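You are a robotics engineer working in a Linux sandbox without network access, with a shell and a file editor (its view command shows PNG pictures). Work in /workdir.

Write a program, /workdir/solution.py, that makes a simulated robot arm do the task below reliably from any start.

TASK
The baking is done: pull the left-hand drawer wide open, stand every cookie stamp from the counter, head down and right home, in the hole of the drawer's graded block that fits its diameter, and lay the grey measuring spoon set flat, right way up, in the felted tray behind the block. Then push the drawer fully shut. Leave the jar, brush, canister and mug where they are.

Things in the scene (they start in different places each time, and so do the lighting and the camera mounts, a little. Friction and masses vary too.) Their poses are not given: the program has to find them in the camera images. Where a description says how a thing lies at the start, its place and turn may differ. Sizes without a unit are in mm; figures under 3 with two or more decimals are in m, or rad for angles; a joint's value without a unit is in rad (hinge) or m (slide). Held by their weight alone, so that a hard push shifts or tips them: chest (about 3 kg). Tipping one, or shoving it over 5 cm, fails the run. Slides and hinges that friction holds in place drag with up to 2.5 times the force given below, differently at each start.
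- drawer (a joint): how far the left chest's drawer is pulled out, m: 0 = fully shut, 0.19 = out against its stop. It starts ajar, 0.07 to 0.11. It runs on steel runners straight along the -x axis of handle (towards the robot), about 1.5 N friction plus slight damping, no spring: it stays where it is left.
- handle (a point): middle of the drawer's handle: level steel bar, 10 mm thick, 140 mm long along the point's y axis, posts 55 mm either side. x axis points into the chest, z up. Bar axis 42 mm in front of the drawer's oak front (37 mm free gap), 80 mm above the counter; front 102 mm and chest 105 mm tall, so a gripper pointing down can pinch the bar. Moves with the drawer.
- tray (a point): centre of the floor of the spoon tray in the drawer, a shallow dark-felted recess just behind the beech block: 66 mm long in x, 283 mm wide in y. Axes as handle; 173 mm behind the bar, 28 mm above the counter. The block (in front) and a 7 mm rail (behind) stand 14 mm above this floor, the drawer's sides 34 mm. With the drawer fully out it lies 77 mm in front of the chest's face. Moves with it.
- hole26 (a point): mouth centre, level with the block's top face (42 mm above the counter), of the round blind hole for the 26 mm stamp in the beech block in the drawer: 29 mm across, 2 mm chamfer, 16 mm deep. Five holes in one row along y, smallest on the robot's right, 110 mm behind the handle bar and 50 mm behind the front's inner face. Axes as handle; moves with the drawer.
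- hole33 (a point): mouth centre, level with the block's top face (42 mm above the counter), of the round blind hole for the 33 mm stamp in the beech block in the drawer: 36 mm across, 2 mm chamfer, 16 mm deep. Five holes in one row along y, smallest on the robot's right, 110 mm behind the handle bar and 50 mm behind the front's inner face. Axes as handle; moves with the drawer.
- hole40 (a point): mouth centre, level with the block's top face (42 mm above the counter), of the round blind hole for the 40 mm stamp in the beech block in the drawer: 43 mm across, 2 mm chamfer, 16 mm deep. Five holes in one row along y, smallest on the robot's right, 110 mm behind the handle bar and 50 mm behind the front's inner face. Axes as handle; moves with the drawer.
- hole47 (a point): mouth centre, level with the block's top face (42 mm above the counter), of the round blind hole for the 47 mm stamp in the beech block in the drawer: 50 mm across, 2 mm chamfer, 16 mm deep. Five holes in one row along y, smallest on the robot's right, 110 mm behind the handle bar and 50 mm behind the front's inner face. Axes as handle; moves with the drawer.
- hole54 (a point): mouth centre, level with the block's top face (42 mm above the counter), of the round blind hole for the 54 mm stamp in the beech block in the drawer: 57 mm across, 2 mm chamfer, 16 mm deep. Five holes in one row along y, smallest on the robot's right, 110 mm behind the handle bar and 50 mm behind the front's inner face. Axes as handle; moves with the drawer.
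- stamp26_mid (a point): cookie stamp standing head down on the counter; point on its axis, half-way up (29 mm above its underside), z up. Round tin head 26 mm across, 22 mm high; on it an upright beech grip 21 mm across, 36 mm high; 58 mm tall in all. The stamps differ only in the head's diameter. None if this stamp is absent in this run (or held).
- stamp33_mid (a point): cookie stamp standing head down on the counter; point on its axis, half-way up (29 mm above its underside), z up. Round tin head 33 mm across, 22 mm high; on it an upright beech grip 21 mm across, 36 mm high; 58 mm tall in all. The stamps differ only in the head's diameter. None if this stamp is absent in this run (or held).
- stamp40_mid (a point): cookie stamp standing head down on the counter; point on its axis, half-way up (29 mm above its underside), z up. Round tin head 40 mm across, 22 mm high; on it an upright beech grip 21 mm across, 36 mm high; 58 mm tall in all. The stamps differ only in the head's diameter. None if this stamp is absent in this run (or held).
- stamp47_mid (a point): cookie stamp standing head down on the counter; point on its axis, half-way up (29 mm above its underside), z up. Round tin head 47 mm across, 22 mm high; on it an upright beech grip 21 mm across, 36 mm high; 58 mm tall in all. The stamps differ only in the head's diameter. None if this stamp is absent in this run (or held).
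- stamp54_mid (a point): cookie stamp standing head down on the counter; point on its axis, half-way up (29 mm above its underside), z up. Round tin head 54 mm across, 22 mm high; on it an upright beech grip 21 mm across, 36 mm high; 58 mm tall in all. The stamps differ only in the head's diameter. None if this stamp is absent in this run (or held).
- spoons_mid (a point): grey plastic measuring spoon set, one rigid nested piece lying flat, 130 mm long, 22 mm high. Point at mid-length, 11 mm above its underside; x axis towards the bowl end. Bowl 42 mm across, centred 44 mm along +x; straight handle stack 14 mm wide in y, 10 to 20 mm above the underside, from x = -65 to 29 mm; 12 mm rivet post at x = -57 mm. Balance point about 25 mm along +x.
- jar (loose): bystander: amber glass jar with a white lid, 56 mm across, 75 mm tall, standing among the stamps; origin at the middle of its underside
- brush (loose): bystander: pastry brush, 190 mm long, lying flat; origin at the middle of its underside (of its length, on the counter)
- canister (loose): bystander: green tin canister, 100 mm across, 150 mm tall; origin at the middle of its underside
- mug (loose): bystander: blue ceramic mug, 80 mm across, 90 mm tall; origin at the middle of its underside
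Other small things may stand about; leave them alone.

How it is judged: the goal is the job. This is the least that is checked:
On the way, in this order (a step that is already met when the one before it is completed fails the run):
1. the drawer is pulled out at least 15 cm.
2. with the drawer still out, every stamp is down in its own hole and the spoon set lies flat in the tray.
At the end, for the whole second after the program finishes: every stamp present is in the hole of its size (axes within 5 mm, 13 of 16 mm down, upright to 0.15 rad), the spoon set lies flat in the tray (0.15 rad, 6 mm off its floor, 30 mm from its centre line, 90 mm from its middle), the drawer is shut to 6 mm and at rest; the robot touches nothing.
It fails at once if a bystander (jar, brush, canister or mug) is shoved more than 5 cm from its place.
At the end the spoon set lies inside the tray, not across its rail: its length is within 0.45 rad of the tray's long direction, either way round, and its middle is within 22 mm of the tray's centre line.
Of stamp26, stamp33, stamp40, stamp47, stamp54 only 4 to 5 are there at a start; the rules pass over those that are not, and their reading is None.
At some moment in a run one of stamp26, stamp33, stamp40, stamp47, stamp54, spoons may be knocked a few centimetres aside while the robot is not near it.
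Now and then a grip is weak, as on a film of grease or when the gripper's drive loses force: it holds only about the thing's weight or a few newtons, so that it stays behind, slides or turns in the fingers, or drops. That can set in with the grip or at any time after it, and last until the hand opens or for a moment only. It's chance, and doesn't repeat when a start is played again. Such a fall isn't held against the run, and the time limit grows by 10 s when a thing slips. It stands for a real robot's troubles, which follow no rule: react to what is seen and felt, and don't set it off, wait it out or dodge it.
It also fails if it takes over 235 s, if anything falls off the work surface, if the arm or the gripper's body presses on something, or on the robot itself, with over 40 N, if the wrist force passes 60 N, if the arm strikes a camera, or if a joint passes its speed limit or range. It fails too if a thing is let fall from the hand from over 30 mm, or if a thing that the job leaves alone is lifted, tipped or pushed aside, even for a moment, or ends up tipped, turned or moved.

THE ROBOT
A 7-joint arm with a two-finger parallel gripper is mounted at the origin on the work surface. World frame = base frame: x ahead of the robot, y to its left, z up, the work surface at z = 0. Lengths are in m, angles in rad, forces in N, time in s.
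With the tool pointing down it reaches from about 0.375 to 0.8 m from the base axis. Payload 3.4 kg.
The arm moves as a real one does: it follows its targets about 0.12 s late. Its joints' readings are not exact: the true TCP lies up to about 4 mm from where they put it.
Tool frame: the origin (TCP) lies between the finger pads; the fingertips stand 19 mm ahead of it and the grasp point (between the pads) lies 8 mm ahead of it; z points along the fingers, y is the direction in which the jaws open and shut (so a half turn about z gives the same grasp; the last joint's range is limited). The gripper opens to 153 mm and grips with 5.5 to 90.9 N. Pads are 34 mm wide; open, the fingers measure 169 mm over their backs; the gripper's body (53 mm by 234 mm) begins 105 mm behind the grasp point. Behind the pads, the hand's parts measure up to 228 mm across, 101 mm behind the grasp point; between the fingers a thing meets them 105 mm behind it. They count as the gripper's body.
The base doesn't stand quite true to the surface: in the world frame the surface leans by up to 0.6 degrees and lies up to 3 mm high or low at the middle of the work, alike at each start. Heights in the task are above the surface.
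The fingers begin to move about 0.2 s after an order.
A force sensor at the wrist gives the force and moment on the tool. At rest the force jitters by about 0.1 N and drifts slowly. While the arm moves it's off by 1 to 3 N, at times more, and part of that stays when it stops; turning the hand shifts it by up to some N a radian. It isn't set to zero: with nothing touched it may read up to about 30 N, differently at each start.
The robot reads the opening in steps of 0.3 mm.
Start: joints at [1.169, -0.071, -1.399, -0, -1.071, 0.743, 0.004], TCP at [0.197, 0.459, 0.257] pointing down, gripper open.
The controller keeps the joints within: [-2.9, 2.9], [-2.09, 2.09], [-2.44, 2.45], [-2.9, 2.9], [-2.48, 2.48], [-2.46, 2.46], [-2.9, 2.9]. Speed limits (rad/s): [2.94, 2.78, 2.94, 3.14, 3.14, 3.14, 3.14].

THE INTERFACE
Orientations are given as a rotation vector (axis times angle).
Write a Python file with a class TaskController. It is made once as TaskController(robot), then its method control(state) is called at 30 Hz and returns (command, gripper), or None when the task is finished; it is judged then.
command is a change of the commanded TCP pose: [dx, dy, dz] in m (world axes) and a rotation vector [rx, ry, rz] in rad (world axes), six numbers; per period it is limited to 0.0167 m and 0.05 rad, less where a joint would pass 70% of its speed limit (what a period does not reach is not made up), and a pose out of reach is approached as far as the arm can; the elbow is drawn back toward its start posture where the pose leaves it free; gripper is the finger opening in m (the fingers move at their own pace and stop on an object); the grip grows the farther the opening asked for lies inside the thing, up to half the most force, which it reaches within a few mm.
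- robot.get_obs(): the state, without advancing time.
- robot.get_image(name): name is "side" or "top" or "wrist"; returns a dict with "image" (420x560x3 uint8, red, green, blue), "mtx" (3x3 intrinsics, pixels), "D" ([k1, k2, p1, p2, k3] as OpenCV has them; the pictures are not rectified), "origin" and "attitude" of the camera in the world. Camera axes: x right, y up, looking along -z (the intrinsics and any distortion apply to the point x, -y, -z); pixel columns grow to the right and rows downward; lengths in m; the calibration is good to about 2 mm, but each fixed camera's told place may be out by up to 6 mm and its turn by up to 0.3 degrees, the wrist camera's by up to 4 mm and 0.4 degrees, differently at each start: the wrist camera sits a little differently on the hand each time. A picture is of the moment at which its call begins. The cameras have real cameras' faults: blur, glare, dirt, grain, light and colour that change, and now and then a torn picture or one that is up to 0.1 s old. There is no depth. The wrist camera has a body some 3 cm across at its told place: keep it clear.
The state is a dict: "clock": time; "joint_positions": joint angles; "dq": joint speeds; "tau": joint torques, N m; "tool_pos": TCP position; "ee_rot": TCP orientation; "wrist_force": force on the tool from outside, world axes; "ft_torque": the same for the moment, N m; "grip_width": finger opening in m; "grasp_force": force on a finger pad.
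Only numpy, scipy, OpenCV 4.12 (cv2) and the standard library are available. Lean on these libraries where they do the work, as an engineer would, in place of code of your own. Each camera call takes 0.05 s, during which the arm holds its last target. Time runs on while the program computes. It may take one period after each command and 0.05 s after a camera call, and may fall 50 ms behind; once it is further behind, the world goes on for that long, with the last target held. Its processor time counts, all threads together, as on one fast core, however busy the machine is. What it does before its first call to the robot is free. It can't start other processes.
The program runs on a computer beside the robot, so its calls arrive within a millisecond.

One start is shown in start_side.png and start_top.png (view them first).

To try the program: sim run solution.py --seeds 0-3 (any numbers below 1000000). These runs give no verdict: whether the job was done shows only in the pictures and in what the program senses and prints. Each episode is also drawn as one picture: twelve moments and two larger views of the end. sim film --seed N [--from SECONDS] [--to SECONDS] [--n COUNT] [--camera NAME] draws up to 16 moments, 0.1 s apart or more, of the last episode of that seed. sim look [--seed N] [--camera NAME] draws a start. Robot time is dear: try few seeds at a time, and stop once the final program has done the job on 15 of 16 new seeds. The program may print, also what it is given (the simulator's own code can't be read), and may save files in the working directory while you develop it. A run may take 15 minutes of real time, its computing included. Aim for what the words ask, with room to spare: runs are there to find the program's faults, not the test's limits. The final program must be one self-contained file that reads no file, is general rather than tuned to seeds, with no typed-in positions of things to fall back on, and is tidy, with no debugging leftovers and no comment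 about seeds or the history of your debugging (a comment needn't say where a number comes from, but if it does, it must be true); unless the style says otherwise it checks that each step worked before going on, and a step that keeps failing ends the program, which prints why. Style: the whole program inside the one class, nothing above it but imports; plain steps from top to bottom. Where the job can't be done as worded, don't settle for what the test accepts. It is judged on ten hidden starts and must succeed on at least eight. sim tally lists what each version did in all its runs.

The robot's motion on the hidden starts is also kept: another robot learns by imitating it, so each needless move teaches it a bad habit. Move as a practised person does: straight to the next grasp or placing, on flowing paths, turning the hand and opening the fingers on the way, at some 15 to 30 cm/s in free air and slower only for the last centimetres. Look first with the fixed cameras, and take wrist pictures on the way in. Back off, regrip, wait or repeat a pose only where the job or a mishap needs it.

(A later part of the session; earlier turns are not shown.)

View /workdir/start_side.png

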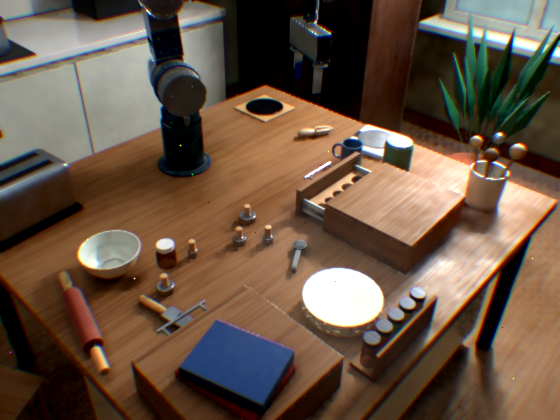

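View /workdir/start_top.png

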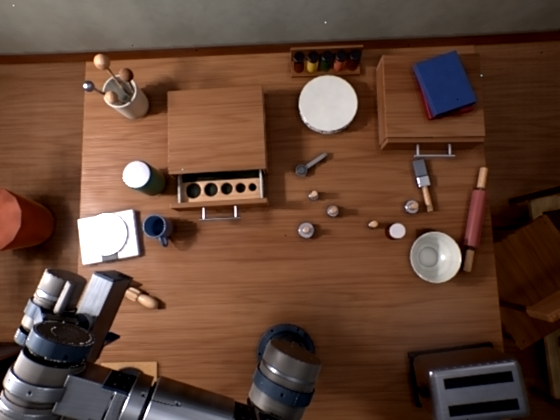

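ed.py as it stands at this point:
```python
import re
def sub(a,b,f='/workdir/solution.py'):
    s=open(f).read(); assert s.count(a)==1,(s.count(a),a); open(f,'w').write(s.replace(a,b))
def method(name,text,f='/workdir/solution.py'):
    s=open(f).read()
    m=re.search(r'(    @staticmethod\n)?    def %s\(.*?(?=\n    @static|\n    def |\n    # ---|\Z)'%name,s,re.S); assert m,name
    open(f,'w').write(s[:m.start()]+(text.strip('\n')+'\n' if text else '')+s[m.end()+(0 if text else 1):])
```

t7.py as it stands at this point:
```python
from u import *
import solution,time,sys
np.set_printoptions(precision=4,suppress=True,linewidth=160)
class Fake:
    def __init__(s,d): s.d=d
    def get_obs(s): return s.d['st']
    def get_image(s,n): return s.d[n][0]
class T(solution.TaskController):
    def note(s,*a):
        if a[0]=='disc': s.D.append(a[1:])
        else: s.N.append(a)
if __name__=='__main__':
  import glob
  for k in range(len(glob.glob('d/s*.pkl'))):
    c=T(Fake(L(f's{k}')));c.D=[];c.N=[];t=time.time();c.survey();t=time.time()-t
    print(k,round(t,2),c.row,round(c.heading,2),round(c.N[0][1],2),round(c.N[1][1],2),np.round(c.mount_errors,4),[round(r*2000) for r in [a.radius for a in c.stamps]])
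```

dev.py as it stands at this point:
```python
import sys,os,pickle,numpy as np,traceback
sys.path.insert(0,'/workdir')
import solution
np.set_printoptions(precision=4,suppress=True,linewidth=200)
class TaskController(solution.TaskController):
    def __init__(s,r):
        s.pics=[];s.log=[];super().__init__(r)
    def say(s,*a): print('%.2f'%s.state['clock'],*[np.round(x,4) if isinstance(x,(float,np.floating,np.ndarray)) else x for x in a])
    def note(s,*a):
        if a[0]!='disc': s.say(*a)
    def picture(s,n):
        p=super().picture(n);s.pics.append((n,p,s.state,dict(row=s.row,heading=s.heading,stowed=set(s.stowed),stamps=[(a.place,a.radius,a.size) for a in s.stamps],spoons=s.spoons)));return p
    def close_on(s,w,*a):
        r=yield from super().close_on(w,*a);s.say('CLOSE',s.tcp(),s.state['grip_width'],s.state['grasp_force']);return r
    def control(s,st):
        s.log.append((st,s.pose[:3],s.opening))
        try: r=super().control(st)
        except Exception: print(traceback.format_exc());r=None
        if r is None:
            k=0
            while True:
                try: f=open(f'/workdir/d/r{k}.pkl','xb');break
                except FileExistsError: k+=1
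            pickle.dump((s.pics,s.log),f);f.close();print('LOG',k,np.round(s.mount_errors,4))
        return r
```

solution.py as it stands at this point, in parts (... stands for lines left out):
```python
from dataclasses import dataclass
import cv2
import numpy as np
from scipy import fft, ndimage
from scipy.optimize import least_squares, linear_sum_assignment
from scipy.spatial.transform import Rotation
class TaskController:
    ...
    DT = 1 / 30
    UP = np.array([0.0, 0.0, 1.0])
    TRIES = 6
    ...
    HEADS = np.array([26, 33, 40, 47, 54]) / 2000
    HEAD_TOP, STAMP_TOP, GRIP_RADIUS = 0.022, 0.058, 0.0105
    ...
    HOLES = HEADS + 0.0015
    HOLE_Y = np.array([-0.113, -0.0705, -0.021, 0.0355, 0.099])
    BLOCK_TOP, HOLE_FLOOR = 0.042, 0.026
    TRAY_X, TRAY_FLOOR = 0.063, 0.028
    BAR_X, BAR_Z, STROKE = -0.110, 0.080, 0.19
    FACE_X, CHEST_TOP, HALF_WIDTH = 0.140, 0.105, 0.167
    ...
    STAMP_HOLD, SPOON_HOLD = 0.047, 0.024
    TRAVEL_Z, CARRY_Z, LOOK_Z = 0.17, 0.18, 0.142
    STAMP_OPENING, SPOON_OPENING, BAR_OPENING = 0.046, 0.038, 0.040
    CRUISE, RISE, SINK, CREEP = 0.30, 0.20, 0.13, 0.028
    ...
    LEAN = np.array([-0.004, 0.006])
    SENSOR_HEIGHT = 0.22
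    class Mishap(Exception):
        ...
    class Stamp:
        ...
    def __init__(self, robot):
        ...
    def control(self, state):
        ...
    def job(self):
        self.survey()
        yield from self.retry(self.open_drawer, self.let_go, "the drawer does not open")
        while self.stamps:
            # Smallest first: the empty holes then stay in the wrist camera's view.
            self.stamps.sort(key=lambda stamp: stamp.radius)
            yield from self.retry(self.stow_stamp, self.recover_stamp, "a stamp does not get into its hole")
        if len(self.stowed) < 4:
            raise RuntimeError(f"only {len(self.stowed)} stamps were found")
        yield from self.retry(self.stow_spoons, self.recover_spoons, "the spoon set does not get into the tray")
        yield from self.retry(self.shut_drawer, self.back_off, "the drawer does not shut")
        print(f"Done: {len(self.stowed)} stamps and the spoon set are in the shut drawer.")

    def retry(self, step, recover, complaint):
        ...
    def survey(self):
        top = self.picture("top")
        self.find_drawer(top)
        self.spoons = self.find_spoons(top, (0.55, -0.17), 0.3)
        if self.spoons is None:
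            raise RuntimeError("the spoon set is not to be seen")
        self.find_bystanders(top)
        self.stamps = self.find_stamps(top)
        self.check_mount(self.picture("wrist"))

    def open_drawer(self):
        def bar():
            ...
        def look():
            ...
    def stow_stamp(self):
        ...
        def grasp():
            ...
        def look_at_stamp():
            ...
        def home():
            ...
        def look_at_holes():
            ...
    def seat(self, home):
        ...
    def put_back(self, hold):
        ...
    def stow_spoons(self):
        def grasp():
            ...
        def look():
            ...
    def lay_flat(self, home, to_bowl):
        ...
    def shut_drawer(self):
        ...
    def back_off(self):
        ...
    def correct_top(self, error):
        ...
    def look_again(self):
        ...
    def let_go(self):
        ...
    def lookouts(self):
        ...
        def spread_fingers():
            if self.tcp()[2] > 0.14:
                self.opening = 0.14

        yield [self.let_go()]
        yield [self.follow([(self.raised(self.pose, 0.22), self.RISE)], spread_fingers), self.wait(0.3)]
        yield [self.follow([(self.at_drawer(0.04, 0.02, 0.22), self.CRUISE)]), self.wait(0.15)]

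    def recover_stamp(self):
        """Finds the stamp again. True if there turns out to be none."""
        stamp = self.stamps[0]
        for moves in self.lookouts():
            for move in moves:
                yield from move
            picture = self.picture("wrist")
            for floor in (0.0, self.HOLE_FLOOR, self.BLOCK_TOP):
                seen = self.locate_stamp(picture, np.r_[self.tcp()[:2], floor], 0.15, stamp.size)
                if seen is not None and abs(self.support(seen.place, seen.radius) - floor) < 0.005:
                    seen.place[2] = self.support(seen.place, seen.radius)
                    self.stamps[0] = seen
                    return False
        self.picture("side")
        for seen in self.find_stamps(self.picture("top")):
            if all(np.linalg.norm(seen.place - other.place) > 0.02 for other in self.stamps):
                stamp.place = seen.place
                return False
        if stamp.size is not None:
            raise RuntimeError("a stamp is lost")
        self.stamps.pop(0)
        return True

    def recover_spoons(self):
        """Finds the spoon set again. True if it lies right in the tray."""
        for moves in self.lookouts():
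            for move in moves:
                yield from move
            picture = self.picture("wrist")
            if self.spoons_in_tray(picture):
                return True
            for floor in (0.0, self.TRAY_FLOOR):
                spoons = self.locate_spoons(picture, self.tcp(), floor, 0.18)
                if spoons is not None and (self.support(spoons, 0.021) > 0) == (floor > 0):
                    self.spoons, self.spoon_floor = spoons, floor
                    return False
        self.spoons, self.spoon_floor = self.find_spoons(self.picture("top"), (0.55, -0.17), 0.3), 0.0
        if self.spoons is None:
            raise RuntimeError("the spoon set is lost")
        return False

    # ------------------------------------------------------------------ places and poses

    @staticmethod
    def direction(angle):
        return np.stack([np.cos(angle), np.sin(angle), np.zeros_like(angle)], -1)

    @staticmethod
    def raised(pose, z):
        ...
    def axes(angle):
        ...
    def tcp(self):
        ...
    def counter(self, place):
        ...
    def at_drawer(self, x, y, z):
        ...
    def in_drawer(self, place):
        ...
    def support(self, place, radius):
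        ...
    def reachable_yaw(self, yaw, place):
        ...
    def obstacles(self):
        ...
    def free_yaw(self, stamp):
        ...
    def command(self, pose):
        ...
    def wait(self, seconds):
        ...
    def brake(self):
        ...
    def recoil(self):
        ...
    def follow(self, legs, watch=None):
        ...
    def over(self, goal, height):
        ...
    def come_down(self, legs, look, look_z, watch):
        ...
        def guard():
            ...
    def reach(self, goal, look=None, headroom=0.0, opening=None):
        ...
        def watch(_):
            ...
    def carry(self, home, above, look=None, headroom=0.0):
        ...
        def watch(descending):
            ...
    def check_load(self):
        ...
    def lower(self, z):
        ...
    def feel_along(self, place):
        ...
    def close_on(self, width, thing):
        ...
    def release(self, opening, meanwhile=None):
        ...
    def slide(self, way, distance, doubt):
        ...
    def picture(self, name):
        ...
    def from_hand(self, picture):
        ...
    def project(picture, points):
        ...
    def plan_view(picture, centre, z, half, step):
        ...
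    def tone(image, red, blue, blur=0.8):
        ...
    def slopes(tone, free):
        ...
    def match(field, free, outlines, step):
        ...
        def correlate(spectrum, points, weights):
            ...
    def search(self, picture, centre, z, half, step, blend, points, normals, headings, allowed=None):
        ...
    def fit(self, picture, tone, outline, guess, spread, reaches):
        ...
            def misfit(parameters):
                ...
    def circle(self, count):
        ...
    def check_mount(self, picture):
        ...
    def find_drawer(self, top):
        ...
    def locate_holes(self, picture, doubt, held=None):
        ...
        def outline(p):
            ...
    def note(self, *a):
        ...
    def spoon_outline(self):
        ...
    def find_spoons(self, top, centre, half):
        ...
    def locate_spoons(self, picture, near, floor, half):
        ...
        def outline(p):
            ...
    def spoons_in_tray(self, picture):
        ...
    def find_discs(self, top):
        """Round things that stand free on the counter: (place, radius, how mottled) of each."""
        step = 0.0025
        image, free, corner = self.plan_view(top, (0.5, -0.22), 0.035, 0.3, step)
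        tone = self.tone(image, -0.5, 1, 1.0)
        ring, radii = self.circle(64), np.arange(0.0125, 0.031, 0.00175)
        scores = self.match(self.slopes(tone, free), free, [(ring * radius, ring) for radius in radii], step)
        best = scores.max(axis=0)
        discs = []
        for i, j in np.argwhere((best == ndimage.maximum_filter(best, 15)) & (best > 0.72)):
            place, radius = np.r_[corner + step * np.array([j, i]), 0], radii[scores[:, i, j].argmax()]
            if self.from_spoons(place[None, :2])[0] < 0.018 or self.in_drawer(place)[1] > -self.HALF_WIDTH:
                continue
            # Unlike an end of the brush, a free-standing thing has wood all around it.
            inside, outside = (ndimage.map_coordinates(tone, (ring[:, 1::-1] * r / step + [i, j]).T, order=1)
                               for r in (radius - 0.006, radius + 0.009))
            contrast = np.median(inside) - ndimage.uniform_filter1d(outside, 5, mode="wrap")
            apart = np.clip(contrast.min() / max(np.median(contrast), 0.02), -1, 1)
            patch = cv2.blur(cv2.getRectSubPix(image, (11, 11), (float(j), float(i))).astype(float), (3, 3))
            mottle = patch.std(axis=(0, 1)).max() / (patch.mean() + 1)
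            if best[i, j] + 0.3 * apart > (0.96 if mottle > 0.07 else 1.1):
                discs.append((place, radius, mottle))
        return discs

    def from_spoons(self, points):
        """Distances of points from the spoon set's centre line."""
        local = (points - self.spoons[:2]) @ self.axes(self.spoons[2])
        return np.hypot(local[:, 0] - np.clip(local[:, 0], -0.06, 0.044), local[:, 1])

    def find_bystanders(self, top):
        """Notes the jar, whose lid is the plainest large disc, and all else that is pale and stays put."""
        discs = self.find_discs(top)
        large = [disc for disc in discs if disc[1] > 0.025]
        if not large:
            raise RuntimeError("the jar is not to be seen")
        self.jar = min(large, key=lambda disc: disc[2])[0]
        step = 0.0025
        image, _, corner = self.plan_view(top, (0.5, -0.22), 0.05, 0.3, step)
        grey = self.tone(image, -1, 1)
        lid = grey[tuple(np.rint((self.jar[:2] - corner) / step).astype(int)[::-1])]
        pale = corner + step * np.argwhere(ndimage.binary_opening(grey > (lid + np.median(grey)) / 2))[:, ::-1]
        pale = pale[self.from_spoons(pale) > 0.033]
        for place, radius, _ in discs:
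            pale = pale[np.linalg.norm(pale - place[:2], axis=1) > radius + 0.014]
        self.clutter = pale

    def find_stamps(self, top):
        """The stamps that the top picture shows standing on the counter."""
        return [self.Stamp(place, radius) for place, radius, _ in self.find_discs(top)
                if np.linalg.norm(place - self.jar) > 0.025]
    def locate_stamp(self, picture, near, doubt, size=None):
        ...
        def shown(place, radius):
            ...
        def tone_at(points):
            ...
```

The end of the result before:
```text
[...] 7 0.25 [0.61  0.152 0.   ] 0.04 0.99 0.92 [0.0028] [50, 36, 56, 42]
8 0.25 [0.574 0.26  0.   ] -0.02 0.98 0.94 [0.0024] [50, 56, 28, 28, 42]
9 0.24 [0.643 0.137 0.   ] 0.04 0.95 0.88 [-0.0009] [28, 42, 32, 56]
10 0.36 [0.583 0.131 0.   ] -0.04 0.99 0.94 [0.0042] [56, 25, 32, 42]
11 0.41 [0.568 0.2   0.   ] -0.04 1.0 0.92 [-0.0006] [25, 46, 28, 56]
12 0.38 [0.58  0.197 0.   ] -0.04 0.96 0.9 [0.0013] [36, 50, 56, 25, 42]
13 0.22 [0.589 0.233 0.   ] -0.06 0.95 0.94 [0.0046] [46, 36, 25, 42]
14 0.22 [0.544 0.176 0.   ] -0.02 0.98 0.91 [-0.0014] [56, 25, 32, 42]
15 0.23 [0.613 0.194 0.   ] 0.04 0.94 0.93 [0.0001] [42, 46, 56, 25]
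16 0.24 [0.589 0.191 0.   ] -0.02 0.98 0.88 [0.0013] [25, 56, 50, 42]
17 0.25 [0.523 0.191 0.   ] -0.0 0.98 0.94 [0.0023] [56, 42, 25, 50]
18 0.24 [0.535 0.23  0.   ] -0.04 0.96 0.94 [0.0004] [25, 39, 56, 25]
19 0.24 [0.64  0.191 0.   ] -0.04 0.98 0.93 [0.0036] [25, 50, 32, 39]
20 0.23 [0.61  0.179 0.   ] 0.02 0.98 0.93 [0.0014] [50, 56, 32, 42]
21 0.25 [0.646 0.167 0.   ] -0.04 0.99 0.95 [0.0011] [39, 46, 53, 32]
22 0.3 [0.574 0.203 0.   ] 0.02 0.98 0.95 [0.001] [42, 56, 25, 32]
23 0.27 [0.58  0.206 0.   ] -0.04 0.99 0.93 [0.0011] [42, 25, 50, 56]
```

```bash
cd /workdir; python3 - <<'E'
from ed import *
method('lookouts','''
    def hunt(self, spot):
        """Looks for a lost thing from here, from higher up, then from over the drawer, until spot() sees it."""
        def spread_fingers():
            if self.tcp()[2] > 0.14:
                self.opening = 0.14

        yield from self.let_go()
        if spot(self.picture("wrist")):
            return True
        for lookout in (self.raised(self.pose, 0.22), self.at_drawer(0.04, 0.02, 0.22)):
            yield from self.follow([(lookout, self.CRUISE)], spread_fingers)
            yield from self.wait(0.15)
            if spot(self.picture("wrist")):
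                return True
        return False
''')
method('recover_stamp','''
    def recover_stamp(self):
        """Finds the stamp again. True if there turns out to be none."""
        stamp = self.stamps[0]

        def spot(picture):
            for floor in (0.0, self.HOLE_FLOOR, self.BLOCK_TOP):
                seen = self.locate_stamp(picture, np.r_[self.tcp()[:2], floor], 0.15, stamp.size)
                if seen is not None and abs(self.support(seen.place, seen.radius) - floor) < 0.005:
                    seen.place[2] = self.support(seen.place, seen.radius)
                    self.stamps[0] = seen
                    return True
            return False

        if (yield from self.hunt(spot)):
            return False
        for seen in self.find_stamps(self.picture("top")):
            if all(np.linalg.norm(seen.place - other.place) > 0.02 for other in self.stamps):
                stamp.place = seen.place
                return False
        if stamp.size is not None:
            raise RuntimeError("a stamp is lost")
        self.stamps.pop(0)
        return True
''')
method('recover_spoons','''
    def recover_spoons(self):
        """Finds the spoon set again. True if it lies right in the tray."""
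        stowed = False

        def spot(picture):
            nonlocal stowed
            stowed = self.spoons_in_tray(picture)
            for floor in () if stowed else (0.0, self.TRAY_FLOOR):
                spoons = self.locate_spoons(picture, self.tcp(), floor, 0.18)
                if spoons is not None and (self.support(spoons, 0.021) > 0) == (floor > 0):
                    self.spoons, self.spoon_floor = spoons, floor
                    return True
            return stowed

        if not (yield from self.hunt(spot)):
            self.spoons, self.spoon_floor = self.find_spoons(self.picture("top"), (0.55, -0.17), 0.3), 0.0
            if self.spoons is None:
                raise RuntimeError("the spoon set is lost")
        return stowed
''')
method('find_bystanders','''
    def find_bystanders(self, top):
        """Notes the jar, whose lid is a plain disc, and all else that is pale and stays put."""
        discs = self.find_discs(top)
        lids = [disc for disc in discs if disc[1] > 0.025 and disc[2] < 0.06]
        self.jar = min(lids, key=lambda disc: disc[2])[0] if lids else np.zeros(3)
        step = 0.0025
        image, _, corner = self.plan_view(top, (0.5, -0.22), 0.05, 0.3, step)
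        grey = self.tone(image, -1, 1)
        points = corner + step * np.indices(grey.shape).T.reshape(-1, 2)
        apart = self.from_spoons(points)
        pale = ndimage.binary_opening(grey > (np.median(grey.ravel()[apart < 0.007]) + np.median(grey)) / 2)
        self.clutter = points[pale.ravel() & (apart > 0.033)]
        for place, radius, _ in discs:
            self.clutter = self.clutter[np.linalg.norm(self.clutter - place[:2], axis=1) > radius + 0.014]
''')
sub('''(0.96 if mottle > 0.07 else 1.1)''','''(0.96 if mottle > 0.07 else 1.07)''')
E
python3 t7.py | awk '{print NF}' | tr '\n' ' '; time sim run dev.py --seeds 20-27 > o.txt; grep -v " drawer 0\|CLOSE\| holes\| yaw\| stamp 0\|drawn" o.txt
```

```text
15 14 14 14 15 14 15 14 15 14 14 14 15 14 14 14 14 14 14 14 14 14 14 14 seed 20: ran (51.28 s, 0.25 s of it while the program computed)
  peaks (forces smoothed over 0.04 s; joint_speed as a share of its limit): {'wrist_N': 8.28, 'joint_speed': 0.3}
  printed:
    0.00 spoons 0.9254 [ 0.646 -0.083  1.56 ]
    36.09 spoons 0.8871 [ 0.6479 -0.0824  1.56  ]
    38.77 spoonfit 0.9875 [ 0.6478 -0.0807  1.5583] 43
    44.29 tray 0.9329 [0.063 0.   ]
    48.84 pushed 0.1922
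    Done: 4 stamps and the spoon set are in the shut drawer.
    LOG 19 [0.0014 0.002  0.0018 0.0018 0.0018]
seed 21: ran (67.04 s, 0.21 s of it while the program computed)
  peaks (forces smoothed over 0.04 s; joint_speed as a share of its limit): {'wrist_N': 10.36, 'joint_speed': 0.3}
  printed:
    0.00 spoons 0.9452 [ 0.625 -0.344  1.3  ]
    21.81 touch 0.0127
    21.81 tap [0.0886 0.0111] 0.0127
    23.04 touch 0.0087
    23.04 tap [0.0886 0.0111] 0.0087
    24.44 touch 0.0072
    24.44 tap [0.0886 0.0111] 0.0072
    26.01 touch 0.0072
    26.01 tap [0.0886 0.0111] 0.0072
    27.77 touch 0.0072
    27.77 tap [0.0886 0.0111] 0.0072
    29.18 touch 0.0072
    29.18 tap [0.0886 0.0111] 0.0072
    50.31 spoons 0.9286 [ 0.6208 -0.3542  1.3   ]
    53.76 spoonfit 0.981 [ 0.6209 -0.3545  1.2628] 55
    60.11 tray 0.9162 [0.063 0.   ]
    64.62 pushed 0.1911
    Done: 4 stamps and the spoon set are in the shut drawer.
    LOG 22 [0.0011 0.0018 0.0017 0.0018 0.0015]
seed 22: ran (61.2 s, 0.22 s of it while the program computed)
  peaks (forces smoothed over 0.04 s; joint_speed as a share of its limit): {'wrist_N': 9.64, 'joint_speed': 0.31}
  printed:
    0.00 spoons 0.9501 [ 0.673 -0.068  1.82 ]
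    38.23 spoons 0.9254 [ 0.6756 -0.0694  1.82  ]
    42.3 s: the stamp is not where it was.
    48.54 spoonfit 0.9744 [ 0.6767 -0.0706  1.764 ] 55
    54.23 tray 0.9037 [0.063 0.   ]
    58.74 pushed 0.1904
    Done: 4 stamps and the spoon set are in the shut drawer.
    LOG 20 [0.001  0.0014 0.0015 0.0013 0.0015 0.0014]
seed 23: ran (63.38 s, 0.17 s of it while the program computed)
  peaks (forces smoothed over 0.04 s; joint_speed as a share of its limit): {'wrist_N': 10.66, 'joint_speed': 0.29}
  printed:
    0.00 spoons 0.9272 [ 0.688 -0.08   0.39 ]
    8.0 s: the stamp is not where it was.
    13.53 touch 0.0194
    13.53 tap [0.0032 0.0192] 0.0194
    14.70 touch 0.0191
    14.70 tap [0.0032 0.0192] 0.0191
    16.07 touch 0.0188
    16.07 tap [0.0032 0.0192] 0.0188
    17.63 touch 0.0187
    17.63 tap [0.0032 0.0192] 0.0187
    19.40 touch 0.0186
    19.40 tap [0.0032 0.0192] 0.0186
    20.80 touch 0.0187
    20.80 tap [0.0032 0.0192] 0.0187
    22.60 touch 0.0037
    47.87 spoons 0.9049 [ 0.6883 -0.0784  0.52  ]
    50.72 spoonfit 0.9657 [ 0.6877 -0.078   0.4402] 50
    56.40 tray 0.9547 [ 0.0631 -0.002 ]
    60.92 pushed 0.1908
    Done: 4 stamps and the spoon set are in the shut drawer.
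    LOG 21 [0.0011 0.0016 0.0016 0.0016 0.0016 0.0017]
seed 24: ran (53.68 s, 0.44 s of it while the program computed)
  peaks (forces smoothed over 0.04 s; joint_speed as a share of its limit): {'wrist_N': 10.37, 'joint_speed': 0.47}
  printed:
    0.00 spoons 0.9171 [ 0.67  -0.152  3.25 ]
    37.80 spoons 0.9003 [ 0.6779 -0.1615  3.25  ]
    40.82 spoonfit 0.9588 [ 0.6805 -0.1624  3.2912] 46
    46.67 tray 0.9592 [0.063 0.002]
    51.22 pushed 0.1913
    Done: 4 stamps and the spoon set are in the shut drawer.
    LOG 23 [0.0046 0.0049 0.0049 0.0049 0.0049]
seed 25: ran (55.68 s, 0.08 s of it while the program computed)
  peaks (forces smoothed over 0.04 s; joint_speed as a share of its limit): {'wrist_N': 10.08, 'joint_speed': 0.3}
  printed:
    0.00 spoons 0.9182 [ 0.637 -0.248  4.94 ]
    39.30 spoons 0.9212 [ 0.6467 -0.2547  4.94  ]
    42.62 spoonfit 0.9748 [ 0.6449 -0.2561  4.9297] 44
    48.77 tray 0.9102 [0.063 0.004]
    53.32 pushed 0.1913
    Done: 4 stamps and the spoon set are in the shut drawer.
    LOG 24 [0.0035 0.0032 0.0034 0.0033 0.0031]
seed 26: ran (68.87 s, 0.27 s of it while the program computed)
  peaks (forces smoothed over 0.04 s; joint_speed as a share of its limit): {'wrist_N': 10.22, 'joint_speed': 0.33}
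  printed:
    0.00 spoons 0.922 [ 0.655 -0.173  1.3  ]
    42.8 s: the load slipped out of the fingers.
    45.7 s: the load slipped out of the fingers.
    52.73 spoons 0.9128 [ 0.663  -0.1829  1.3   ]
    55.91 spoonfit 0.9762 [ 0.6624 -0.1838  1.3318] 67
    61.92 tray 0.9593 [0.063 0.   ]
    66.44 pushed 0.1904
    Done: 5 stamps and the spoon set are in the shut drawer.
    LOG 26 [0.0022 0.0022 0.0023 0.0023 0.0025 0.0022 0.0022 0.0022]
seed 27: ran (59.45 s, 0.13 s of it while the program computed)
  peaks (forces smoothed over 0.04 s; joint_speed as a share of its limit): {'wrist_N': 9.41, 'joint_speed': 0.31}
  printed:
    0.00 spoons 0.9313 [ 0.625 -0.185  4.16 ]
    26.1 s: the load slipped out of the fingers.
    43.47 spoons 0.9509 [ 0.6198 -0.1886  4.16  ]
    46.62 spoonfit 0.9693 [ 0.62   -0.1862  4.1739] 43
    52.57 tray 0.9224 [0.063 0.002]
    57.08 pushed 0.1908
    Done: 4 stamps and the spoon set are in the shut drawer.
    LOG 25 [-0.0011 -0.0006 -0.0007 -0.0006 -0.0006 -0.0007]
8 run

real	5m55.689s
user	0m0.060s
sys	0m0.012s
```

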